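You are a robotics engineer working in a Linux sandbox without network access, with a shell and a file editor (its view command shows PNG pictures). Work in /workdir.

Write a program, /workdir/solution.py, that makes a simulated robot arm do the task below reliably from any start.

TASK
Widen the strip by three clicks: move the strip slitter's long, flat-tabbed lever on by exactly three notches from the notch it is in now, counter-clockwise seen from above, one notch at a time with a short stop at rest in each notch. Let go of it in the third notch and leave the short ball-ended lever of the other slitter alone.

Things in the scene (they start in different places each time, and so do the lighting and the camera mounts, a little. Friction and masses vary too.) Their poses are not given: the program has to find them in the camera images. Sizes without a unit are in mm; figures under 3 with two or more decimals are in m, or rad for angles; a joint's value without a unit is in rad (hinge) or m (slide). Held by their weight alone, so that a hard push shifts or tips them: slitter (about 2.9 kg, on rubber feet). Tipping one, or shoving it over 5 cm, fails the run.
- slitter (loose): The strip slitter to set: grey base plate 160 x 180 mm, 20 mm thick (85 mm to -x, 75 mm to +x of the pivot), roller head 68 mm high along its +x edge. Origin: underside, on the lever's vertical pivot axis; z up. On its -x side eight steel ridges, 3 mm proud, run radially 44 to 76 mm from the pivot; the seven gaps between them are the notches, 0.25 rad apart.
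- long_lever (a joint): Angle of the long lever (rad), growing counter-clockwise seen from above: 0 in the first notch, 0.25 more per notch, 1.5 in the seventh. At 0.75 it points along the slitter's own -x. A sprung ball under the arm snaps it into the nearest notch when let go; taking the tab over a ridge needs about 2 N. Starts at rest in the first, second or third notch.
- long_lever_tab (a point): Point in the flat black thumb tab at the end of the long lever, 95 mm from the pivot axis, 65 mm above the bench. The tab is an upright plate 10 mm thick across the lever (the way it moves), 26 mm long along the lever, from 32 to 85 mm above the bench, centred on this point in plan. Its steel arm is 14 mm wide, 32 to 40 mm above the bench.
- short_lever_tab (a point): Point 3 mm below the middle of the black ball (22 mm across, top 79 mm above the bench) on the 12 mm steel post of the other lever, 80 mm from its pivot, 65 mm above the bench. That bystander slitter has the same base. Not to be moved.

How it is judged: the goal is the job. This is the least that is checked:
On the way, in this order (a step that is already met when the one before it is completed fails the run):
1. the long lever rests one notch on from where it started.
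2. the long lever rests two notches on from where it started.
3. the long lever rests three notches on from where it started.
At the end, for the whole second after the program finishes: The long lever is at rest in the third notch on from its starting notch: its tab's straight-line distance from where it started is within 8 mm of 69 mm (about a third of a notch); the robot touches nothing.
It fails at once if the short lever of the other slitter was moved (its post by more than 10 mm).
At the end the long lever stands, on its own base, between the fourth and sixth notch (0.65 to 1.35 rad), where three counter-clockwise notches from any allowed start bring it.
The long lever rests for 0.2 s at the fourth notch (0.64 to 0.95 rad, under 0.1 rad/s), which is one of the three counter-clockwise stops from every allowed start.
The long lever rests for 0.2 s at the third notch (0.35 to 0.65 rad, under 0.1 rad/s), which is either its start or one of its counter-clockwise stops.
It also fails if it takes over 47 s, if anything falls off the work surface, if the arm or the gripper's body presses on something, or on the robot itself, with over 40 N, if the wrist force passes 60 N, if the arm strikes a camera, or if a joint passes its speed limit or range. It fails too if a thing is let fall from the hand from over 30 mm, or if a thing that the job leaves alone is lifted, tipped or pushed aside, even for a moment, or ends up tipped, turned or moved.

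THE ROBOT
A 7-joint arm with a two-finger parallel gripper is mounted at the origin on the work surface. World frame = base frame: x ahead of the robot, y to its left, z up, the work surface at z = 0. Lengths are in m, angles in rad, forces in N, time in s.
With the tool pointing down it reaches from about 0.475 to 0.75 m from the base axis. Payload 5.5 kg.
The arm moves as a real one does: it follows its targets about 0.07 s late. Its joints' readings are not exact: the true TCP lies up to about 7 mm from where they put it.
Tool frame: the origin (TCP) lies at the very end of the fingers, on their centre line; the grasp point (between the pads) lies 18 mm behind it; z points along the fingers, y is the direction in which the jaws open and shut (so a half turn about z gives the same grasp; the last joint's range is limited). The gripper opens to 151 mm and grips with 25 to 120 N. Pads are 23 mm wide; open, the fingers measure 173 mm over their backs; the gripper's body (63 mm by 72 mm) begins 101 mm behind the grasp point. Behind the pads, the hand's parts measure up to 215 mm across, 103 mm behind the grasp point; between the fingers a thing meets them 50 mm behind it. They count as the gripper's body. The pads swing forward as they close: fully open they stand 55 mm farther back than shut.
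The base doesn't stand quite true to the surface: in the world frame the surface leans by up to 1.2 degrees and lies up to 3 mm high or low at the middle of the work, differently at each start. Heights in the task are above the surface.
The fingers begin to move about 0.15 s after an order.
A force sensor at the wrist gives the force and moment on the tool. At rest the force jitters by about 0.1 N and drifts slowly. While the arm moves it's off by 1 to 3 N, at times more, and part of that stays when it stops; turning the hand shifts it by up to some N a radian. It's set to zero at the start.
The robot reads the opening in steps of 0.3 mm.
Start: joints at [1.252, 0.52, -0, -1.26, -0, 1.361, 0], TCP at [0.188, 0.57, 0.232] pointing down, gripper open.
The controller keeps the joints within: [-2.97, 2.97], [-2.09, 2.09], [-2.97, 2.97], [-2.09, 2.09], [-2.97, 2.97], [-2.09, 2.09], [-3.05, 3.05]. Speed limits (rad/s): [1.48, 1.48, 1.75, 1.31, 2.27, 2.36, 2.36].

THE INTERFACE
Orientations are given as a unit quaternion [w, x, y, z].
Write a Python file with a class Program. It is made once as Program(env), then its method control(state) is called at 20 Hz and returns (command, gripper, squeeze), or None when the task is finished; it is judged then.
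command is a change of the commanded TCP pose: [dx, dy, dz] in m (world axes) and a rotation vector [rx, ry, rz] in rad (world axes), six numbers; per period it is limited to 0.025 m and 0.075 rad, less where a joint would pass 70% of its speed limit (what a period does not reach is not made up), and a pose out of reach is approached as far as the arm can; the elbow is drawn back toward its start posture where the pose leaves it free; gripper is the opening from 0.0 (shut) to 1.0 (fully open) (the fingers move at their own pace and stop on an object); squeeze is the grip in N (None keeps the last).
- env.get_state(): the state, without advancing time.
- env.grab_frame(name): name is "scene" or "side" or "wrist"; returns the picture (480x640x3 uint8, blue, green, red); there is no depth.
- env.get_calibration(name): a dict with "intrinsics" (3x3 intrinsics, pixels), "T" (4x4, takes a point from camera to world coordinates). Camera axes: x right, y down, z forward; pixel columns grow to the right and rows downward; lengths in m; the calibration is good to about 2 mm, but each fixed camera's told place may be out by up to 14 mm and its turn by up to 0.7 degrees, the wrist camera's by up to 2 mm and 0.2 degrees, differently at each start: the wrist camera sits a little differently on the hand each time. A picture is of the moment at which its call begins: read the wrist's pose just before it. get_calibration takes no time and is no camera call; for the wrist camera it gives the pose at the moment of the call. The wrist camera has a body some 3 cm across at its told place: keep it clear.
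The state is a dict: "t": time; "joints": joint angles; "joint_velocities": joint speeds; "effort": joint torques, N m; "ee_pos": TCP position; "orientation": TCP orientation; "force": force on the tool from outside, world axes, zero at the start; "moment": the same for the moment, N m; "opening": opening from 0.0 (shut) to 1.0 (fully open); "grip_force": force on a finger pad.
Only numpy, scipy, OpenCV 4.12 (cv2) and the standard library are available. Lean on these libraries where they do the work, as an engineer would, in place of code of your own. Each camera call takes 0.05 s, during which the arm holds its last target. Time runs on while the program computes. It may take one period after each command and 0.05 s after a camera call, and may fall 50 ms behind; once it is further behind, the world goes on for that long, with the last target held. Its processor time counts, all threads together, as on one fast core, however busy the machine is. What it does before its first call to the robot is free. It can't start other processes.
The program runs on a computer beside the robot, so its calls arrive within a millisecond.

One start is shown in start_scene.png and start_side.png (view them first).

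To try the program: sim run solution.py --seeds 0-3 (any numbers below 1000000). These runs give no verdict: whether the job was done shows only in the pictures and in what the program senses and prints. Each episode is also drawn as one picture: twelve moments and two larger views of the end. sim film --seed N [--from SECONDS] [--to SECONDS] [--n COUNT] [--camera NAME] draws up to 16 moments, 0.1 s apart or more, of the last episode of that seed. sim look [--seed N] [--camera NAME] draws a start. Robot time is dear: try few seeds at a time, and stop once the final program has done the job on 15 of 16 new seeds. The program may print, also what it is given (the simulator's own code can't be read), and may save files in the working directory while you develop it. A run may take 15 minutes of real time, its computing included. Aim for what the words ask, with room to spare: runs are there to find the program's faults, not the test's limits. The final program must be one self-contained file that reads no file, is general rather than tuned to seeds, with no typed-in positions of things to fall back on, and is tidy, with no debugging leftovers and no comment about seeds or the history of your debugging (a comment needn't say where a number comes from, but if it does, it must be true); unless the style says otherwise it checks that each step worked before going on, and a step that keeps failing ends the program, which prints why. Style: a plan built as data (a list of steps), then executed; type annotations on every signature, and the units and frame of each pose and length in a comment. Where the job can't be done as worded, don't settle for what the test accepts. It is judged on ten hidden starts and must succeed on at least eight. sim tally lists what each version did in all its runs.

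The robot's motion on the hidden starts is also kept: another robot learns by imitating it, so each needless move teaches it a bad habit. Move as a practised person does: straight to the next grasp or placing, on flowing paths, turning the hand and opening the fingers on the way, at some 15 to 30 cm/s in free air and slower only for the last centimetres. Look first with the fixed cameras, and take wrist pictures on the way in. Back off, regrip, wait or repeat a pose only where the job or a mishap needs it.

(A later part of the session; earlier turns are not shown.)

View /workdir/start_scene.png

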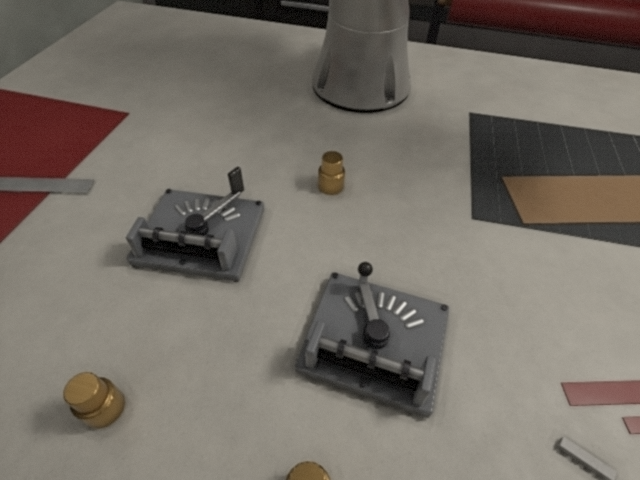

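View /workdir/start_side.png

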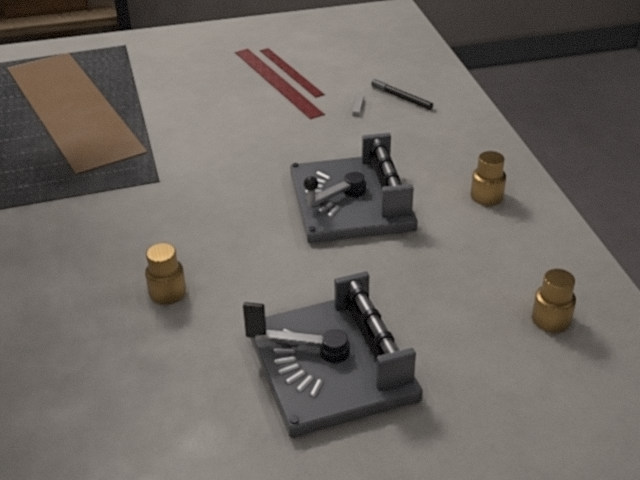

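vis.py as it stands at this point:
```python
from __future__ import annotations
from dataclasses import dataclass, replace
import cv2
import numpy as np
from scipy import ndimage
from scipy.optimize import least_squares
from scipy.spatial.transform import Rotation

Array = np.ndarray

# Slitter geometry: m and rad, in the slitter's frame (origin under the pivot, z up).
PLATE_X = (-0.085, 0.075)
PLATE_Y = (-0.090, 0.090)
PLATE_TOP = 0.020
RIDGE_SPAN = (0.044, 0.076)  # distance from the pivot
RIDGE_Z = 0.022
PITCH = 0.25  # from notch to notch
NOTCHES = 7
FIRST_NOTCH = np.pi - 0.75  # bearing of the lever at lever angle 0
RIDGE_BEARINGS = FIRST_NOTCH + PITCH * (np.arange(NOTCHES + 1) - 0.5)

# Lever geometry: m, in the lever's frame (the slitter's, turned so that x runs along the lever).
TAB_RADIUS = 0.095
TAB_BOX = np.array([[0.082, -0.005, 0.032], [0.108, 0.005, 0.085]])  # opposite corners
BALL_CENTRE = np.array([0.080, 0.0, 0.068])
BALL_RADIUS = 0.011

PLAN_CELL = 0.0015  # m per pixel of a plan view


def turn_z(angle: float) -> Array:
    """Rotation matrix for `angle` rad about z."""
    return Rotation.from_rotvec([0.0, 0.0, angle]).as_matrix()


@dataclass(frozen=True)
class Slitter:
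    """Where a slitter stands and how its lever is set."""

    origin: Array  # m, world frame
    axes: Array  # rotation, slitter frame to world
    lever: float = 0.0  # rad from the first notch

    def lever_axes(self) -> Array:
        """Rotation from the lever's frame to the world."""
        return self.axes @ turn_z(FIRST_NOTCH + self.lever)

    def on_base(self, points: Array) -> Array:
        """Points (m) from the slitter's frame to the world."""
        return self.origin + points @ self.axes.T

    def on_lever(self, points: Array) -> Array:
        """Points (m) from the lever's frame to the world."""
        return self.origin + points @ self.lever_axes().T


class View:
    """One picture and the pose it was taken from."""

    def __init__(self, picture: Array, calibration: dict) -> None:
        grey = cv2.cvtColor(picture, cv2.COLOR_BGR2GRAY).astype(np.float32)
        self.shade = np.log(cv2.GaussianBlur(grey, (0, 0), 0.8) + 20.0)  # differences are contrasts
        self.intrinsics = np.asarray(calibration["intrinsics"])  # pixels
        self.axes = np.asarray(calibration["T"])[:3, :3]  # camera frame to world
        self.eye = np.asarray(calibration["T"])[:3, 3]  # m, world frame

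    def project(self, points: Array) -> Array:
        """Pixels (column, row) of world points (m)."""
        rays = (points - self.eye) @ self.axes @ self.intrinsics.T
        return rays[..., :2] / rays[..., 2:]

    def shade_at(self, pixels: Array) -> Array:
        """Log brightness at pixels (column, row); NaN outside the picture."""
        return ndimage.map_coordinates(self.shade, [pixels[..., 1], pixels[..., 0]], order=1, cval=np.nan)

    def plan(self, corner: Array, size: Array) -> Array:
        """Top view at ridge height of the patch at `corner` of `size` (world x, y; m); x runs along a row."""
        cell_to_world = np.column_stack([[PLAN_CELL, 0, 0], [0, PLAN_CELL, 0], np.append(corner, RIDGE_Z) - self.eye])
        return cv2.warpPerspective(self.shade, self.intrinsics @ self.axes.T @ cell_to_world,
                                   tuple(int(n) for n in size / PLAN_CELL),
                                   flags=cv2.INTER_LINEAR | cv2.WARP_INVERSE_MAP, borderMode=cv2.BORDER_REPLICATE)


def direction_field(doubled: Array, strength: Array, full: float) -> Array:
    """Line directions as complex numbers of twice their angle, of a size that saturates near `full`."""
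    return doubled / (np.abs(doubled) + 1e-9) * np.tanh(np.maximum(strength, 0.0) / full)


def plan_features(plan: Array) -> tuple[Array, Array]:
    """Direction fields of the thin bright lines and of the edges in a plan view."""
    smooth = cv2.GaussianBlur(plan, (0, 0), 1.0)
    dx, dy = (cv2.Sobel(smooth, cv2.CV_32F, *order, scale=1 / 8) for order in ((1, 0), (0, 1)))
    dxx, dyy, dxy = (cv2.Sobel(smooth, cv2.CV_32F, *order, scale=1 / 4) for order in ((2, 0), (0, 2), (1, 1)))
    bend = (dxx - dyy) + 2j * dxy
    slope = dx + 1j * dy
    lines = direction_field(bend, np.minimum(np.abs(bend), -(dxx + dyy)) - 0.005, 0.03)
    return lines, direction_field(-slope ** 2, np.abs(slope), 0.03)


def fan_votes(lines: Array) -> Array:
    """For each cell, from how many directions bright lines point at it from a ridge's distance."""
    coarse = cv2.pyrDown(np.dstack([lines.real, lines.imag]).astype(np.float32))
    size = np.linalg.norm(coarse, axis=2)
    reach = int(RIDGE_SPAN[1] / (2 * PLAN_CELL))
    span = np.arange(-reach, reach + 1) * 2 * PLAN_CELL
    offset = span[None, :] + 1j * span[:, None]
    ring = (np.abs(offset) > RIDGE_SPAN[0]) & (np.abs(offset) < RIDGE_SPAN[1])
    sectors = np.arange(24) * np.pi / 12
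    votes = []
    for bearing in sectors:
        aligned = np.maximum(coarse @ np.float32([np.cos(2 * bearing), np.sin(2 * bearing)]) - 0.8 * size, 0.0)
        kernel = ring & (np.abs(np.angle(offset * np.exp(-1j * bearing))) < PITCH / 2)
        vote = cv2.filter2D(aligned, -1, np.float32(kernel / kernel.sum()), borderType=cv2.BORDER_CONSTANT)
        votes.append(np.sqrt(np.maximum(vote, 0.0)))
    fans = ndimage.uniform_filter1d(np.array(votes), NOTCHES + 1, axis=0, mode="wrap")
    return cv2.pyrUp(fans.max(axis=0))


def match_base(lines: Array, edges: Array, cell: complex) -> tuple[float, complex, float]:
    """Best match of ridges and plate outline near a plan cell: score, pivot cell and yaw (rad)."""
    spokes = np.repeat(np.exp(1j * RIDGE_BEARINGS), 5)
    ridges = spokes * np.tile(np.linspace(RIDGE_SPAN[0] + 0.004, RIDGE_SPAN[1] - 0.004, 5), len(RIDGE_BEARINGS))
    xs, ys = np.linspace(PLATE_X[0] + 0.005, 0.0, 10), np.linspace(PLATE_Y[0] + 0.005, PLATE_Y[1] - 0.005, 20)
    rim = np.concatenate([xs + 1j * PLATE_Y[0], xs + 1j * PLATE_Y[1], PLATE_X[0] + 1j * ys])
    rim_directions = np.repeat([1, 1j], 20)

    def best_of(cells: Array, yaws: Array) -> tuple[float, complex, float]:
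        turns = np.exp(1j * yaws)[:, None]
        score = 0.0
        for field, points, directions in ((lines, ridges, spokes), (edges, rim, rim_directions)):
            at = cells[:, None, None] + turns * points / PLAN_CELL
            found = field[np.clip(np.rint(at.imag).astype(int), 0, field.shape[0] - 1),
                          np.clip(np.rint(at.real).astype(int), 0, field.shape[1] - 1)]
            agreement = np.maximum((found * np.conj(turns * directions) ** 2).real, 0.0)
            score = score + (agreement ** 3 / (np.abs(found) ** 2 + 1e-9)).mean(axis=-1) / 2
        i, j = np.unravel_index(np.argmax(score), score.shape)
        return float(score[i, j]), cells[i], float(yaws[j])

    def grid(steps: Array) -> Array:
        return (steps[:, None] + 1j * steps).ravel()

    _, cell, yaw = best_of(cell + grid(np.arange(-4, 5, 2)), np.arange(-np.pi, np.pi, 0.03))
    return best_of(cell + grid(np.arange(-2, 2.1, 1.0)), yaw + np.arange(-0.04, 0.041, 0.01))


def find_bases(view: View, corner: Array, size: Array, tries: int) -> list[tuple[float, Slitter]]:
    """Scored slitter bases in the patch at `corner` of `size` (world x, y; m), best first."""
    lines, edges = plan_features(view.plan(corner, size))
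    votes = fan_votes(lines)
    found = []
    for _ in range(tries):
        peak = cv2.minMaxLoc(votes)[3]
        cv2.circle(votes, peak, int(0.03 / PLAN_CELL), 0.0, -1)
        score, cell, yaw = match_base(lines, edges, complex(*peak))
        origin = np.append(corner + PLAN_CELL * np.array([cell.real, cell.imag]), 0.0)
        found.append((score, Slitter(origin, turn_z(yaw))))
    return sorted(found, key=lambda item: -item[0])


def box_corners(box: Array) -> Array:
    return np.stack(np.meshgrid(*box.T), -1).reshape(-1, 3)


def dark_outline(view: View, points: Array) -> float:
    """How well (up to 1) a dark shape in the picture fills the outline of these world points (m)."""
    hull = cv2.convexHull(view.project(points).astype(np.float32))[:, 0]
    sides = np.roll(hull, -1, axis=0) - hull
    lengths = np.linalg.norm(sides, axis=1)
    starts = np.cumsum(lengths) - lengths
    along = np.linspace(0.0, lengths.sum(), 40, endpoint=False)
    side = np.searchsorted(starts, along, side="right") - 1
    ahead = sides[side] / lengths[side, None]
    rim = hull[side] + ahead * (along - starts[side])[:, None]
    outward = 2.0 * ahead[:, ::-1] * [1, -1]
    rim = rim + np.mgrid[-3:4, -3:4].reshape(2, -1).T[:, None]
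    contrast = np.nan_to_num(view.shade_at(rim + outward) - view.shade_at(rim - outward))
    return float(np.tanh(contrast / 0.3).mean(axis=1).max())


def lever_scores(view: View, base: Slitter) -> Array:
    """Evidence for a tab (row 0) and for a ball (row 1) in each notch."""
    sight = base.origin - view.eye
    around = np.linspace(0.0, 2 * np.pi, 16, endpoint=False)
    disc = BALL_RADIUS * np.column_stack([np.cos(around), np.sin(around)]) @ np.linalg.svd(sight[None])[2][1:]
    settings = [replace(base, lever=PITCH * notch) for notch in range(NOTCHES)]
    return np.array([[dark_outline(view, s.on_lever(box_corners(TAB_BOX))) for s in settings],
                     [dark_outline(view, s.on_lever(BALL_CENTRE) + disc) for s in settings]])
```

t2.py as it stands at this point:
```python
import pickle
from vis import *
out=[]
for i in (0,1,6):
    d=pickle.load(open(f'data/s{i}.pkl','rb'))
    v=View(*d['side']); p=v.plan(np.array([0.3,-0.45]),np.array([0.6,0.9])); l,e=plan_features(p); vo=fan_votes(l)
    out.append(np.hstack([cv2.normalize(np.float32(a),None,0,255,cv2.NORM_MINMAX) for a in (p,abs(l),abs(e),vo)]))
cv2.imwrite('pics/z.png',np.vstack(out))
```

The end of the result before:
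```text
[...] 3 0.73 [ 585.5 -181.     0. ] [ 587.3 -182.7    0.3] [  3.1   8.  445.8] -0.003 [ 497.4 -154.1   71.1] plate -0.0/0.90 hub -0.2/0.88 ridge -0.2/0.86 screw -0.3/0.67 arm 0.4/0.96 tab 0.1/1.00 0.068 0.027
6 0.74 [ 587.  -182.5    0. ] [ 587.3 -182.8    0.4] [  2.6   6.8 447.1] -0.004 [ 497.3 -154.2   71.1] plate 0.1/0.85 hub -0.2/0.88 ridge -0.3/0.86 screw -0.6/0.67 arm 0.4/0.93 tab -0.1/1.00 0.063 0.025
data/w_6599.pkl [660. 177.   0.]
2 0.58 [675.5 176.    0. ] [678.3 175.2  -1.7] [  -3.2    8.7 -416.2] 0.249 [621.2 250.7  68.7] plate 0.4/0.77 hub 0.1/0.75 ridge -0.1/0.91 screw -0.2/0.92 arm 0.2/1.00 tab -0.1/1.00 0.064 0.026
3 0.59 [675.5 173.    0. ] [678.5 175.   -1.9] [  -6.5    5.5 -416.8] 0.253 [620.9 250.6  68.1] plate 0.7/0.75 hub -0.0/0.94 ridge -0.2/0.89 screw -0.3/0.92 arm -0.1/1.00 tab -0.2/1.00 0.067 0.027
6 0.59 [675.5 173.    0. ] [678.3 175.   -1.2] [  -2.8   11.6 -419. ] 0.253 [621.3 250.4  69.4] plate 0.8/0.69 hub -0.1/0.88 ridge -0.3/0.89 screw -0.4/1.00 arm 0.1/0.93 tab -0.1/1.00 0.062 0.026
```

```bash
cd /workdir; cat > solution.py <<'E'
"""Move the strip slitter's long lever on by three notches, counter-clockwise.

The fixed cameras tell the two slitters apart. On the way in, the wrist camera fits a model of the
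slitter's edges. The hand pinches the tab from above and turns about the pivot a notch at a time,
giving way to any force the lever cannot follow; a wrist picture confirms each stop.

Units are m, rad, s and N unless a comment says otherwise. Frames:
  world    the robot's base frame
  slitter  origin on the underside, on the pivot axis; z up, x towards the roller head
  lever    the slitter frame turned about z so that x runs along the lever
"""
from __future__ import annotations

from collections.abc import Callable, Iterator, Sequence
from dataclasses import dataclass, replace
from enum import IntEnum
from functools import partial
from typing import Any

import cv2
import numpy as np
from scipy import ndimage
from scipy.optimize import least_squares
from scipy.spatial.transform import Rotation

Array = np.ndarray
Command = tuple[Array, float, float]  # pose change (m, rad; world axes), opening (0 to 1), squeeze (N)
Commands = Iterator[Command]

# The base: m, slitter frame. The hub, the screws and the ridges' width are measured in pictures.
PLATE_BACK = -0.085  # x
PLATE_HALF_WIDTH = 0.090  # y
PLATE_TOP = 0.020  # z
RIDGE_SPAN = (0.044, 0.076)  # distance from the pivot
RIDGE_Z = 0.022
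RIDGE_HALF_WIDTH = 0.0044
HUB_CENTRE, HUB_RADIUS = np.array([0.0, 0.0, 0.030]), 0.0183
SCREW_CENTRE, SCREW_RADIUS = np.array([-0.077, 0.082, 0.024]), 0.005  # one on either side in y

# The notches: rad, about the slitter frame's z.
NOTCHES = 7
START_NOTCHES = 3  # the lever starts in one of this many first notches
PITCH = 0.25
FIRST_NOTCH = np.pi - 0.75
RIDGE_BEARINGS = FIRST_NOTCH + PITCH * (np.arange(NOTCHES + 1) - 0.5)

# The levers: m, lever frame.
TAB_BOX = np.array([[0.082, -0.005, 0.032], [0.108, 0.005, 0.085]])  # opposite corners
TAB_THICKNESS = 0.010
ARM_HALF_WIDTH, ARM_EDGE_Z = 0.007, 0.038
BEVEL = 0.0004  # the rounded edges of arm and tab show this far inside their nominal size
BALL_CENTRE, BALL_RADIUS = np.array([0.080, 0.0, 0.068]), 0.011
PINCH_POINT = np.array([0.095, 0.0, 0.054])  # the TCP, with the pads on the tab and clear of the arm

# Seeing.
BENCH_CORNER, BENCH_SIZE = np.array([0.3, -0.45]), np.array([0.6, 0.9])  # area searched: m, world x and y
PLAN_CELL = 0.0015  # m per pixel of a plan view
MIN_BASE_SCORE = 0.4
MIN_TAB_LEAD = -0.2  # of tab over ball: part of a tab can look like a ball, but hardly the other way round
MIN_EDGE_SHARE = 0.5  # of a part's edge points that must be found in a picture

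# Moving.
PERIOD = 0.05  # s
CRUISE = 0.28  # m/s
TURN_RATE = 1.0  # rad/s
RAMP = 0.7  # s to gather or lose speed
CLEAR_HEIGHT = 0.13  # TCP height that clears the levers: m, slitter frame
FULL_OPENING = 0.151  # m
READY_OPENING = 0.040  # m
SQUEEZE = 25.0  # N
CLICK_TIME, REST_TIME = 0.7, 0.5  # s
NOTCH_TOLERANCE = 0.04  # rad
FORCE_LIMIT = 25.0  # N
FORCE_DEAD_BAND = 2.0  # N
GIVE = 2e-5  # m per period and N
TRIES = 3


class StepFailed(Exception):
    """A step's check did not pass; the message says why."""


# ---------------------------------------------------------------- geometry

def turn_z(angle: float) -> Array:
    """Rotation matrix for `angle` (rad) about z."""
    return Rotation.from_rotvec([0.0, 0.0, angle]).as_matrix()


def bearing_of(vector: Array) -> float:
    """A vector's direction in plan (rad from x)."""
    return float(np.arctan2(vector[1], vector[0]))


@dataclass(frozen=True)
class Slitter:
    """Where a slitter stands and how its lever is set."""

    origin: Array  # m, world frame
    axes: Array  # rotation from the slitter frame to the world
    lever: float = 0.0  # rad from the first notch

    def on_base(self, points: Array) -> Array:
        """Points (m) from the slitter frame to the world."""
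        return self.origin + points @ self.axes.T

    def on_lever(self, points: Array) -> Array:
        """Points (m) from the lever frame to the world."""
        return self.on_base(points @ turn_z(FIRST_NOTCH + self.lever).T)

    def pivot(self) -> Array:
        """The point of the pivot axis that is level with the pinch (m, world frame)."""
        return self.on_base(PINCH_POINT * [0, 0, 1])

    def pinch_pose(self) -> Array:
        """Hand pose (see Hand) on the tab, with the wrist camera on the pivot's side."""
        point = self.on_lever(PINCH_POINT)
        return np.append(point, bearing_of(self.pivot() - point))


class View:
    """One picture and the pose it was taken from."""

    def __init__(self, env: Any, camera: str) -> None:
        calibration = env.get_calibration(camera)
        grey = cv2.cvtColor(env.grab_frame(camera), cv2.COLOR_BGR2GRAY).astype(np.float32)
        self.shade = np.log(cv2.GaussianBlur(grey, (0, 0), 0.8) + 20.0)  # differences are contrasts
        self.intrinsics = np.asarray(calibration["intrinsics"])  # pixels
        self.axes = np.asarray(calibration["T"])[:3, :3]  # rotation from the camera frame to the world
        self.eye = np.asarray(calibration["T"])[:3, 3]  # m, world frame

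    def project(self, points: Array) -> Array:
        """Pixels (column, row) of points (m, world frame)."""
        rays = (points - self.eye) @ self.axes @ self.intrinsics.T
        return rays[..., :2] / rays[..., 2:]

    def shade_at(self, pixels: Array) -> Array:
        """Log brightness at pixels (column, row); NaN outside the picture."""
        return ndimage.map_coordinates(self.shade, [pixels[..., 1], pixels[..., 0]], order=1, cval=np.nan)


# ---------------------------------------------------------------- finding a slitter

class PlanView:
    """Lines and edges on a patch of the bench, as if seen from straight above at ridge height.

    A place in it is a complex number, column + 1j * row, along world x and y. A direction is a
    complex number of twice its angle, whose size (up to 1) says how clear it is.
    """

    def __init__(self, view: View, corner: Array, size: Array) -> None:
        """The patch starts at `corner` and measures `size` (m, world x and y)."""
        self.corner = corner
        to_ray = np.column_stack([[PLAN_CELL, 0, 0], [0, PLAN_CELL, 0], np.append(corner, RIDGE_Z) - view.eye])
        plan = cv2.warpPerspective(view.shade, view.intrinsics @ view.axes.T @ to_ray,
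                                   tuple(int(cells) for cells in size / PLAN_CELL),
                                   flags=cv2.INTER_LINEAR | cv2.WARP_INVERSE_MAP, borderMode=cv2.BORDER_REPLICATE)
        plan = cv2.GaussianBlur(plan, (0, 0), 1.0)
        dx, dy = (cv2.Sobel(plan, -1, *order, scale=1 / 8) for order in ((1, 0), (0, 1)))
        dxx, dyy, dxy = (cv2.Sobel(plan, -1, *order, scale=1 / 4) for order in ((2, 0), (0, 2), (1, 1)))
        slope, bend = dx + 1j * dy, (dxx - dyy) + 2j * dxy
        self.edges = self.directions(-slope ** 2, np.abs(slope))
        self.bright_lines = self.directions(bend, np.minimum(np.abs(bend), -(dxx + dyy)) - 0.005)

    @staticmethod
    def directions(doubled: Array, contrast: Array) -> Array:
        """The doubled directions, sized so that a strong contrast counts no more than a clear one."""
        return doubled / (np.abs(doubled) + 1e-9) * np.tanh(np.maximum(contrast, 0.0) / 0.03)

    def likely_pivots(self, count: int) -> Iterator[complex]:
        """The places at which bright lines point from a whole fan of directions, best first."""
        lines = cv2.pyrDown(np.dstack([self.bright_lines.real, self.bright_lines.imag]).astype(np.float32))
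        clearness = np.linalg.norm(lines, axis=2)
        offsets = square_grid(RIDGE_SPAN[1], 2 * PLAN_CELL)
        ring = (np.abs(offsets) > RIDGE_SPAN[0]) & (np.abs(offsets) < RIDGE_SPAN[1])
        sectors = []
        for bearing in np.arange(24) * np.pi / 12:
            aligned = lines @ np.float32([np.cos(2 * bearing), np.sin(2 * bearing)]) - 0.8 * clearness
            kernel = ring & (np.abs(np.angle(offsets * np.exp(-1j * bearing))) < PITCH / 2)
            sectors.append(cv2.filter2D(np.maximum(aligned, 0.0), -1, np.float32(kernel / kernel.sum()),
                                        borderType=cv2.BORDER_CONSTANT))
        fans = ndimage.uniform_filter1d(np.sqrt(np.maximum(sectors, 0.0)), len(RIDGE_BEARINGS), axis=0, mode="wrap")
        votes = cv2.pyrUp(fans.max(axis=0))
        for _ in range(count):
            peak = cv2.minMaxLoc(votes)[3]
            cv2.circle(votes, peak, int(0.03 / PLAN_CELL), 0.0, cv2.FILLED)
            yield complex(*peak)

    def match_base(self, place: complex, spread: float, yaws: Array) -> tuple[float, Slitter]:
        """The best-matching base within `spread` (m) of a place, near one of `yaws` (rad), and its score."""
        _, place, yaw = self.best_match(place + square_grid(spread, 2 * PLAN_CELL).ravel() / PLAN_CELL, yaws)
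        score, place, yaw = self.best_match(place + square_grid(2, 1).ravel(), yaw + np.linspace(-0.04, 0.04, 9))
        origin = np.append(self.corner + PLAN_CELL * np.array([place.real, place.imag]), 0.0)
        return score, Slitter(origin, turn_z(yaw))

    def best_match(self, places: Array, yaws: Array) -> tuple[float, complex, float]:
        """Score (0 to 1), pivot place and yaw (rad) at which the ridges and the plate's rim match best."""
        spokes = np.repeat(np.exp(1j * RIDGE_BEARINGS), 5)
        ridges = spokes * np.resize(np.linspace(RIDGE_SPAN[0] + 0.004, RIDGE_SPAN[1] - 0.004, 5), len(spokes))
        xs, ys = np.linspace(PLATE_BACK + 0.005, 0.0, 10), np.linspace(-1, 1, 20) * (PLATE_HALF_WIDTH - 0.005)
        rim = np.concatenate([xs - 1j * PLATE_HALF_WIDTH, xs + 1j * PLATE_HALF_WIDTH, PLATE_BACK + 1j * ys])
        turns = np.exp(1j * yaws)[:, None]
        score = np.zeros((len(places), len(yaws)))
        for field, points, along in ((self.bright_lines, ridges, spokes), (self.edges, rim, np.repeat([1, 1j], 20))):
            at = places[:, None, None] + turns * points / PLAN_CELL
            found = field[np.clip(np.rint(at.imag).astype(int), 0, field.shape[0] - 1),
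                          np.clip(np.rint(at.real).astype(int), 0, field.shape[1] - 1)]
            agreement = np.maximum((found * np.conj(turns * along) ** 2).real, 0.0)
            score += (agreement * (agreement / (np.abs(found) + 1e-9)) ** 2).mean(axis=-1) / 2
        i, j = np.unravel_index(np.argmax(score), score.shape)
        return float(score[i, j]), complex(places[i]), float(yaws[j])


def square_grid(reach: float, step: float) -> Array:
    """A square of complex offsets about zero, `step` apart and out to about `reach`."""
    span = np.arange(-round(reach / step), round(reach / step) + 1) * step
    return span[None, :] + 1j * span[:, None]


def dark_outline(view: View, points: Array) -> float:
    """How well (up to 1) a dark shape in the picture fills the outline of these points (m, world frame)."""
    hull = cv2.convexHull(view.project(points).astype(np.float32))[:, 0]
    sides = np.roll(hull, -1, axis=0) - hull
    lengths = np.linalg.norm(sides, axis=1)
    starts = np.cumsum(lengths) - lengths
    along = np.linspace(0.0, lengths.sum(), 40, endpoint=False)
    side = np.searchsorted(starts, along, side="right") - 1
    ahead = sides[side] / lengths[side, None]
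    shifts = np.mgrid[-3:4, -3:4].reshape(2, -1).T  # pixels
    rim = hull[side] + ahead * (along - starts[side])[:, None] + shifts[:, None]
    outward = 2.0 * ahead[:, ::-1] * [1, -1]  # pixels
    contrast = np.nan_to_num(view.shade_at(rim + outward) - view.shade_at(rim - outward))
    return float(np.tanh(contrast / 0.3).mean(axis=1).max())


@dataclass(frozen=True)
class Sighting:
    """A slitter as one fixed camera sees it."""

    base: Slitter
    tab: Array  # evidence of a tab in each starting notch
    ball: float  # evidence of a ball in any notch


def sight_slitters(view: View) -> Iterator[Sighting]:
    """Every slitter that shows clearly in a fixed camera's picture."""
    plan = PlanView(view, BENCH_CORNER, BENCH_SIZE)
    tab_corners = np.stack(np.meshgrid(*TAB_BOX.T), axis=-1).reshape(-1, 3)
    around = np.linspace(0.0, 2 * np.pi, 16, endpoint=False)
    for place in plan.likely_pivots(4):
        score, base = plan.match_base(place, 0.006, np.arange(-np.pi, np.pi, 0.03))
        if score < MIN_BASE_SCORE:
            continue
        across_sight = np.linalg.svd((base.origin - view.eye)[None])[2][1:]
        disc = BALL_RADIUS * np.column_stack([np.cos(around), np.sin(around)]) @ across_sight
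        settings = [replace(base, lever=PITCH * notch) for notch in range(NOTCHES)]
        yield Sighting(base,
                       np.array([dark_outline(view, s.on_lever(tab_corners)) for s in settings[:START_NOTCHES]]),
                       max(dark_outline(view, s.on_lever(BALL_CENTRE) + disc) for s in settings))


def pick_tabbed_slitter(sightings: list[Sighting]) -> Slitter:
    """The slitter whose lever ends in a tab, averaged over the cameras that saw it."""
    def tab_lead(group: list[Sighting]) -> float:
        return float(np.mean([s.tab.max() - s.ball for s in group]))

    groups = [[s for s in sightings if np.linalg.norm(s.base.origin - one.base.origin) < 0.06] for one in sightings]
    groups = [group for group in groups if tab_lead(group) > MIN_TAB_LEAD]
    if not groups:
        raise StepFailed("the fixed cameras show no slitter with a flat tab")
    best = max(groups, key=tab_lead)
    return Slitter(np.mean([s.base.origin for s in best], axis=0),
                   Rotation.from_matrix([s.base.axes for s in best]).mean().as_matrix(),
                   PITCH * int(np.argmax(sum(s.tab for s in best))))


# ---------------------------------------------------------------- fitting it in a wrist picture

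class Part(IntEnum):
    BASE = 0
    ARM = 1
    TAB = 2


class Look(IntEnum):
    """What an edge looks like, crossed from the inside out."""

    DARK_TO_LIGHT = 0
    ANY_STEP = 1
    GROOVE = 2


class EdgeModel:
    """Points on the slitter's edges that show from above, and their fit to a picture."""

    # Expected errors of a guess: origin (m), rotation vector (rad), both in world axes, and lever (rad).
    DOUBT = np.array([0.01, 0.01, 0.004, 0.004, 0.004, 0.1, 0.1])

    def __init__(self) -> None:
        rows = []

        def line(part: Part, look: Look, start: Sequence[float], end: Sequence[float], count: int,
                 outward: Sequence[float], turn: float = 0.0) -> None:
            axes = turn_z(turn)
            rows.extend((part, look, axes @ point, axes @ outward) for point in np.linspace(start, end, count))

        def dark_disc(centre: Array, radius: float, count: int) -> None:
            normals = (turn_z(angle)[:, 0] for angle in np.linspace(0.0, 2 * np.pi, count, endpoint=False))
            rows.extend((Part.BASE, Look.DARK_TO_LIGHT, centre + radius * normal, normal) for normal in normals)

        tab_end, tab_side, tab_top = TAB_BOX[1]
        dark_disc(HUB_CENTRE, HUB_RADIUS, 32)
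        line(Part.BASE, Look.ANY_STEP, (PLATE_BACK, -0.08, PLATE_TOP), (PLATE_BACK, 0.08, PLATE_TOP), 24, (-1, 0, 0))
        line(Part.TAB, Look.DARK_TO_LIGHT, (tab_end, -0.002, tab_top), (tab_end, 0.002, tab_top), 4, (1, 0, 0))
        for side in (-1, 1):
            out = (0, side, 0)
            dark_disc(SCREW_CENTRE * [1, side, 1], SCREW_RADIUS, 12)
            y = side * PLATE_HALF_WIDTH
            line(Part.BASE, Look.ANY_STEP, (-0.075, y, PLATE_TOP), (0.01, y, PLATE_TOP), 12, out)
            y = side * RIDGE_HALF_WIDTH
            for bearing in RIDGE_BEARINGS:
                line(Part.BASE, Look.GROOVE, (0.052, y, PLATE_TOP), (0.070, y, PLATE_TOP), 4, out, bearing)
            y = side * (ARM_HALF_WIDTH - BEVEL)
            line(Part.ARM, Look.ANY_STEP, (0.022, y, ARM_EDGE_Z), (0.074, y, ARM_EDGE_Z), 14, out)
            y = side * (tab_side - BEVEL)
            line(Part.TAB, Look.DARK_TO_LIGHT, (0.090, y, tab_top), (0.105, y, tab_top), 8, out)
        # Points (m) and their unit normals: slitter frame for the base, lever frame for the rest.
        self.parts, self.looks, self.points, self.normals = (np.array(column) for column in zip(*rows))

    def pixels(self, view: View, slitter: Slitter, outset: float = 0.0) -> Array:
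        """Where the points, moved `outset` (m) along their normals, fall in the picture."""
        points = self.points + outset * self.normals
        on_base = (self.parts == Part.BASE)[:, None]
        return view.project(np.where(on_base, slitter.on_base(points), slitter.on_lever(points)))

    def find_edges(self, view: View, slitter: Slitter, reach: float) -> tuple[Array, Array, Array]:
        """For each point: the edge within `reach` (m) of it (pixels), its normal, and whether there is one."""
        pixels = self.pixels(view, slitter)
        across = self.pixels(view, slitter, reach) - pixels
        normals = across / np.linalg.norm(across, axis=1, keepdims=True)
        steps = np.linspace(-1.0, 1.0, 41)
        at = pixels[:, None] + steps[:, None] * across[:, None]
        inner, middle, outer = (view.shade_at(at + shift * normals[:, None]) for shift in (-1, 0, 1))
        responses = [outer - inner, np.abs(outer - inner), 2 * (outer + inner - 2 * middle)]  # in Look's order
        contrast = np.nan_to_num(np.choose(self.looks[:, None], responses))
        peaks = (contrast == ndimage.maximum_filter1d(contrast, 3, axis=1)) & (contrast > 0.04)
        peaks[:, [0, -1]] = False
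        best = np.arange(len(at)), np.argmax(peaks * np.sqrt(np.abs(contrast)) * np.exp(-steps ** 2), axis=1)
        return at[best], normals, peaks[best]

    def fit(self, view: View, guess: Slitter, visible: Sequence[Part]) -> Slitter | None:
        """Refine a guess that is good to a few mm; None if one of the `visible` parts is not there."""
        def changed(change: Array) -> Slitter:
            return Slitter(guess.origin + change[:3], Rotation.from_rotvec(change[3:6]).as_matrix() @ guess.axes,
                           guess.lever + change[6])

        def gaps(change: Array) -> Array:
            return ((self.pixels(view, changed(change)) - edges) * normals).sum(axis=1)  # pixels

        best = np.zeros(len(self.DOUBT))
        for reach in (0.005, 0.003, 0.002):
            edges, normals, found = self.find_edges(view, changed(best), reach)
            found &= np.isin(self.parts, visible)
            best = least_squares(lambda change: np.append(gaps(change)[found], change / self.DOUBT), best,
                                 loss="soft_l1", f_scale=0.7, x_scale=self.DOUBT, max_nfev=6).x
        close = found & (np.abs(gaps(best)) < 1.5)
        return changed(best) if all(close[self.parts == part].mean() > MIN_EDGE_SHARE for part in visible) else None


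# ---------------------------------------------------------------- moving

def ticks(duration: float) -> Array:
    """The times (s) at which the periods of a move of this duration end."""
    return PERIOD * np.arange(1, int(np.ceil(duration / PERIOD - 1e-6)) + 1)


def ease(share: float) -> float:
    """Progress (0 to 1) of a short move after this share of its time."""
    share = float(np.clip(share, 0.0, 1.0))
    return share * share * (3 - 2 * share)


def cruise(time: float, duration: float) -> float:
    """Progress (0 to 1) of a long move that gathers speed smoothly, keeps it and loses it again."""
    def ramped(since: float) -> float:
        share = float(np.clip(since / RAMP, 0.0, 1.0))
        return RAMP * share ** 3 * (1 - share / 2) + max(since - RAMP, 0.0)

    return (ramped(time) - ramped(time - duration + RAMP)) / (duration - RAMP)


def sweep(start: Array, goal: Array, across: float, down: float) -> Array:
    """A hand pose between two others, swung about the robot's base; progress (0 to 1) in plan and in height."""
    radius = np.interp(across, (0, 1), (np.hypot(*start[:2]), np.hypot(*goal[:2])))
    bearing = np.interp(across, (0, 1), (bearing_of(start), bearing_of(goal)))
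    return np.array([radius * np.cos(bearing), radius * np.sin(bearing),
                     start[2] + down * (goal[2] - start[2]), start[3] + across * (goal[3] - start[3])])


class Hand:
    """The gripper, always pointing down.

    A hand pose is [x, y, z, heading]: the TCP (m, world frame) and the bearing of the tool's x
    axis (rad from world x), which is the side the wrist camera is on.
    """

    def __init__(self) -> None:
        self.state: dict[str, Any] = {}
        self.target = np.zeros(4)  # the hand pose last commanded
        self.jaws = FULL_OPENING  # the opening last commanded, m
        self.force_zero = np.zeros(3)  # N, world axes

    def pose(self) -> Array:
        """The hand pose that the robot reads."""
        axes = Rotation.from_quat(self.state["orientation"], scalar_first=True).as_matrix()
        return np.append(self.state["ee_pos"], bearing_of(axes[:, 0]))

    def opening(self) -> float:
        """The gap between the pads (m)."""
        return self.state["opening"] * FULL_OPENING

    def force(self) -> Array:
        """The force on the tool (N, world axes)."""
        return self.state["force"] - self.force_zero

    def go(self, pose: Array) -> Command:
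        """The command that moves the target to a hand pose in this period."""
        change, self.target = pose - self.target, pose
        return np.append(change[:3], [0.0, 0.0, change[3]]), self.jaws / FULL_OPENING, SQUEEZE

    def hold(self, duration: float, until: Callable[[], bool] = lambda: False) -> Commands:
        """Keep still for `duration` (s), or less if the condition is met."""
        for _ in ticks(duration):
            if until():
                return
            yield self.go(self.target)


@dataclass(frozen=True)
class Step:
    """One step of the plan, and what to do before another try if it fails."""

    name: str
    action: Callable[[], Commands]
    recovery: tuple[Callable[[], Commands], ...] = ()


class Program:
    """Builds the plan and runs it, one command a period."""

    def __init__(self, env: Any) -> None:
        cv2.setNumThreads(1)
        self.env = env
        self.hand = Hand()
        self.model = EdgeModel()
        self.slitter = Slitter(np.zeros(3), np.eye(3))  # set by find_slitter before any move
        self.start_notch = 0
        self.commands = self.execute([
            Step("find the slitter", self.find_slitter),
            Step("reach for the tab", self.reach, recovery=(self.let_go, self.rise)),
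            Step("pinch the tab", self.pinch, recovery=(self.let_go, self.rise, self.reach)),
            Step("first click", partial(self.click, 1)),
            Step("second click", partial(self.click, 2)),
            Step("third click", partial(self.click, 3)),
            Step("let go", self.let_go),
            Step("rise", self.rise),
            Step("check the lever", partial(self.check_lever, 3)),
        ])

    def control(self, state: dict[str, Any]) -> Command | None:
        """The next command, or None when the plan has ended."""
        self.hand.state = state
        return next(self.commands, None)

    def execute(self, plan: list[Step]) -> Commands:
        """Run the steps in order; if one keeps failing, say why and leave the slitter."""
        self.hand.target = self.hand.pose()
        for step in plan:
            if not (yield from self.attempt(step)):
                print(f"Stopped: '{step.name}' failed {TRIES} times.")
                if self.hand.target[2] < CLEAR_HEIGHT:
                    yield from self.attempt(Step("let go", self.let_go))
                    yield from self.attempt(Step("rise", self.rise))
                return
        print(f"Done: the lever went from notch {self.start_notch + 1} to notch {self.notch() + 1}.")

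    def attempt(self, step: Step) -> Generator[Command, None, bool]:
        """Try one step up to TRIES times and return whether it worked."""
        for tried in range(TRIES):
            try:
                for action in (*(step.recovery if tried else ()), step.action):
                    yield from action()
                return True
            except StepFailed as failure:
                print(f"{step.name}: {failure}")
                yield from self.hand.hold(0.25)
                self.hand.target = self.hand.pose()
        return False

    # ------------------------------------------------------------ looking

    def notch(self) -> int:
        """The notch (counted from 0) nearest to where the lever was last seen."""
        return round(self.slitter.lever / PITCH)

    def relocate(self) -> None:
        """Search a wrist picture around the slitter's rough place, then fit its base and starting notch."""
        view = View(self.env, "wrist")
        reach = 0.16  # m from the pivot that the plate can cover, given how rough the place is
        plan = PlanView(view, self.slitter.origin[:2] - reach, np.full(2, 2 * reach))
        yaws = bearing_of(self.slitter.axes[:, 0]) + np.linspace(-0.09, 0.09, 7)
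        _, base = plan.match_base(complex(reach, reach) / PLAN_CELL, 0.033, yaws)
        for notch in sorted(range(START_NOTCHES), key=lambda other: abs(other - self.notch())):
            fitted = self.model.fit(view, replace(base, lever=PITCH * notch), list(Part))
            if fitted is not None:
                self.slitter, self.start_notch = fitted, notch
                return
        raise StepFailed("the wrist camera shows no slitter with a tab here")

    def refit(self, visible: Sequence[Part]) -> None:
        """Measure the base and the lever again in a wrist picture."""
        upright = replace(self.slitter, axes=turn_z(bearing_of(self.slitter.axes[:, 0])))
        fitted = self.model.fit(View(self.env, "wrist"), upright, visible)
        if fitted is None:
            raise StepFailed("the wrist camera does not show the lever where it should be")
        self.slitter = fitted

    def require_notch(self, clicks: int) -> None:
        """Fail unless the lever was last seen this many notches on from its start."""
        miss = self.slitter.lever - PITCH * (self.start_notch + clicks)
        if abs(miss) > NOTCH_TOLERANCE:
            raise StepFailed(f"the lever stands {miss:+.2f} rad from its notch")

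    # ------------------------------------------------------------ steps

    def find_slitter(self) -> Commands:
        """Pick the tabbed slitter with the fixed cameras."""
        views = [View(self.env, camera) for camera in ("scene", "side")]
        self.slitter = pick_tabbed_slitter([sighting for view in views for sighting in sight_slitters(view)])
        yield from ()

    def reach(self) -> Commands:
        """Swing over and sink around the tab in one move, steered by two wrist pictures on the way."""
        hand = self.hand
        hand.jaws = READY_OPENING
        start, first_goal = hand.target, self.slitter.pinch_pose()
        path = np.diff([sweep(start, first_goal, share, 0.0) for share in np.linspace(0.0, 1.0, 20)], axis=0)
        over = RAMP + max(np.linalg.norm(path[:, :2], axis=1).sum() / CRUISE, abs(path[:, 3].sum()) / TURN_RATE, RAMP)
        sink_from, sink_to = over - 1.2, over + 0.9  # s, like `over`, when the hand is over the tab
        looks = [(over - 0.45, self.relocate), (over + 0.15, partial(self.refit, list(Part)))]
        corrections: list[tuple[float, Array]] = []  # when each was found (s) and its change of the goal
        for time in ticks(sink_to):
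            if looks and time >= looks[0][0]:
                before = self.slitter.pinch_pose()
                looks.pop(0)[1]()
                corrections.append((time, self.slitter.pinch_pose() - before))
            if time > over and np.linalg.norm(hand.force()) > FORCE_LIMIT / 2:
                raise StepFailed("the fingers struck something")
            goal = first_goal + sum(change * ease((time - since) / 0.6) for since, change in corrections)
            yield hand.go(sweep(start, goal, cruise(time, over), ease((time - sink_from) / (sink_to - sink_from))))
        miss = hand.pose() - self.slitter.pinch_pose()
        if np.linalg.norm(miss[:3]) > 0.004 or abs(miss[3]) > 0.04:
            raise StepFailed("the hand did not arrive at the tab")

    def pinch(self) -> Commands:
        """Close on the tab and measure where that left the lever."""
        hand = self.hand
        hand.jaws = 0.0
        yield from hand.hold(0.15)  # the arm settles before the fingers begin to move
        hand.force_zero = hand.state["force"]
        yield from hand.hold(1.5, until=self.holds_tab)
        if not self.holds_tab():
            raise StepFailed(f"the jaws closed to {1000 * hand.opening():.0f} mm, not on the tab")
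        self.refit((Part.BASE, Part.ARM))

    def holds_tab(self) -> bool:
        """Whether the pads press on something as thick as the tab."""
        return self.hand.state["grip_force"] > SQUEEZE / 2 and abs(self.hand.opening() - TAB_THICKNESS) < 0.004

    def click(self, clicks: int) -> Commands:
        """Turn the lever into the notch this many on from its start, rest there and confirm it."""
        hand = self.hand
        start, goal = self.slitter.lever, PITCH * (self.start_notch + clicks)
        pivot = self.slitter.pivot()  # m, world frame
        for time in ticks(CLICK_TIME + REST_TIME):
            if not self.holds_tab():
                raise StepFailed("the tab is not between the pads")
            if np.linalg.norm(hand.force()) > FORCE_LIMIT:
                raise StepFailed("the lever is jammed")
            lever = start + (goal - start) * ease(time / CLICK_TIME)
            turn, give = lever - self.slitter.lever, self.give_way()
            point = pivot + turn_z(turn) @ (hand.target[:3] - pivot) + give
            pivot = pivot + give
            self.slitter = replace(self.slitter, lever=lever)
            yield hand.go(np.append(point, hand.target[3] + turn))
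        self.refit((Part.BASE, Part.ARM))
        self.require_notch(clicks)

    def give_way(self) -> Array:
        """A small shift (m, world axes) that eases the force along the lever and up or down."""
        axes = turn_z(self.hand.target[3])
        force = axes.T @ self.hand.force() * [1, 0, 1]
        return GIVE * axes @ (force - np.clip(force, -FORCE_DEAD_BAND, FORCE_DEAD_BAND))

    def let_go(self) -> Commands:
        """Open the jaws until they are clear of the tab."""
        def is_open() -> bool:
            return self.hand.opening() > READY_OPENING / 2

        self.hand.jaws = READY_OPENING
        yield from self.hand.hold(1.5, until=is_open)
        if not is_open():
            raise StepFailed("the jaws did not open")

    def rise(self) -> Commands:
        """Lift the hand straight up, clear of the levers."""
        start = self.hand.target
        lift = max(self.slitter.origin[2] + CLEAR_HEIGHT - start[2], 0.0)  # m
        for time in ticks(0.65):
            yield self.hand.go(start + [0.0, 0.0, lift * ease(time / 0.65), 0.0])
        if self.hand.pose()[2] < start[2] + lift - 0.01:
            raise StepFailed("the hand did not rise")

    def check_lever(self, clicks: int) -> Commands:
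        """Confirm that the free lever stays this many notches on from its start."""
        self.refit(list(Part))
        self.require_notch(clicks)
        yield from ()
E
sed -i 's/import Callable, Iterator, Sequence/import Callable, Generator, Iterator, Sequence/' solution.py
cat > dbg_tail.py <<'E'

# ---- development wrapper
import pickle as _pk, time as _tm
_P=Program
class Program(_P):
    def __init__(self, env):
        self.log=[]; self.pics=[]; self.fits=[]; outer=self
        class E:
            def get_calibration(s,n): s.c=env.get_calibration(n); return s.c
            def grab_frame(s,n):
                im=env.grab_frame(n); outer.pics.append((n,im,s.c,outer.hand.state['t'])); return im
        super().__init__(E())
        f=self.model.fit
        def fit(view,g,vis):
            r=f(view,g,vis); self.fits.append((len(self.pics)-1,(g.origin,g.axes,g.lever),r and (r.origin,r.axes,r.lever),[int(v) for v in vis])); return r
        self.model.fit=fit
    def control(self,state):
        c=super().control(state); self.log.append((state,self.hand.target.copy(),self.hand.force_zero))
        if c is None:
            o=self.fits[0][1][0] if self.fits else np.zeros(3)
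            name='r_%d_%d'%(o[0]*1e4,o[1]*1e4)
            _pk.dump(dict(log=self.log,pics=self.pics,fits=self.fits),open(f'/workdir/data/{name}.pkl','wb'))
            print(name,'levers',[r and round(float(r[2]),3) for _,_,r,_ in self.fits])
            oo=[r[0]*1000 for _,_,r,_ in self.fits if r]
            if len(oo)>2: print('origin shift',np.round(oo[-1]-oo[1],1))
        return c
E
cat > t4.py <<'E'
import pickle,time,sys
from solution import *
cv2.setNumThreads(1)
np.set_printoptions(precision=2,suppress=True,linewidth=200)
class E:
    def __init__(s,d): s.d=d
    def get_calibration(s,n): return s.d[n][1]
    def grab_frame(s,n): return s.d[n][0]
for i in range(12):
    e=E(pickle.load(open(f'data/s{i}.pkl','rb'))); t=time.time()
    S=[s for n in ('scene','side') for s in sight_slitters(View(e,n))]
    p=pick_tabbed_slitter(S)
    print(i,p.pinch_pose(),p.lever,[(round(s.base.origin[1],2).item(),round(float(s.tab.max()-s.ball),2)) for s in S],'%.2f'%(time.time()-t))
E
python3 t4.py; cat solution.py dbg_tail.py > dbg.py; sim run dbg.py --seeds 2-3
```

```text
0 [ 0.55  0.22  0.05 -0.74] 0.5 [(0.16, 0.21), (-0.15, -0.96), (-0.15, -0.69), (0.16, 0.08)] 0.53
1 [ 0.5  -0.15  0.05 -0.3 ] 0.0 [(0.2, -0.98), (-0.17, 0.05), (-0.19, 0.19)] 0.46
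2 [ 0.52  0.25  0.05 -0.91] 0.25 [(0.17, 0.06), (-0.14, -0.96), (-0.15, -0.77), (0.18, 0.07)] 0.50
3 [ 0.49 -0.12  0.05 -0.67] 0.0 [(0.16, -0.58), (-0.17, 0.35), (-0.19, 0.29), (0.14, -0.72)] 0.48
4 [ 0.6   0.25  0.05 -0.93] 0.25 [(0.18, 0.37), (-0.19, -0.88), (-0.19, -0.85), (0.17, 0.08)] 0.44
5 [ 0.46 -0.14  0.05 -0.46] 0.5 [(0.2, -0.99), (-0.18, 0.01), (-0.18, 0.28), (0.21, -0.73)] 0.52
6 [ 0.56  0.25  0.05 -0.89] 0.0 [(0.17, 0.21), (-0.16, -0.89), (-0.15, -0.86), (0.18, 0.0)] 0.49
7 [ 0.51 -0.08  0.05 -0.78] 0.25 [(0.21, -0.49), (-0.14, 0.41), (-0.14, 0.15), (0.21, -0.74)] 0.47
8 [ 0.51  0.22  0.05 -0.22] 0.25 [(-0.18, -0.68), (0.2, 0.47), (-0.2, -0.55)] 0.48
9 [ 0.54 -0.12  0.05 -0.22] 0.25 [(0.17, -0.9), (-0.14, -0.02), (-0.14, 0.25)] 0.50
10 [ 0.59  0.23  0.05 -0.59] 0.5 [(0.17, 0.13), (-0.19, -0.93), (-0.18, -0.7), (0.18, 0.27)] 0.49
11 [ 0.5   0.25  0.05 -0.98] 0.25 [(0.16, 0.1), (-0.15, -0.66), (-0.14, -0.69), (0.18, 0.04)] 0.51
seed 2: ran (10.65 s, 0.2 s of it while the program computed)
  peaks (forces smoothed over 0.04 s; joint_speed as a share of its limit): {'wrist_N': 6.06, 'joint_speed': 0.24}
  printed:
    Done: the lever went from notch 2 to notch 5.
    r_5812_1620 levers [0.258, 0.247, 0.245, 0.493, 0.746, 0.994, 0.987]
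    origin shift [-0.3 -1.4  1.2]
seed 3: ran (11.47 s, 0.22 s of it while the program computed)
  peaks (forces smoothed over 0.04 s; joint_speed as a share of its limit): {'wrist_N': 8.83, 'joint_speed': 0.28}
  printed:
    Done: the lever went from notch 1 to notch 4.
    r_5595_-1800 levers [0.007, -0.008, -0.022, 0.246, 0.494, 0.76, 0.742]
    origin shift [-1.4 -1.1 -0.9]
seed 2 drawn, picture: /workdir/pics/film_18_2.png
seed 3 drawn, picture: /workdir/pics/film_18_3.png
2 run
```

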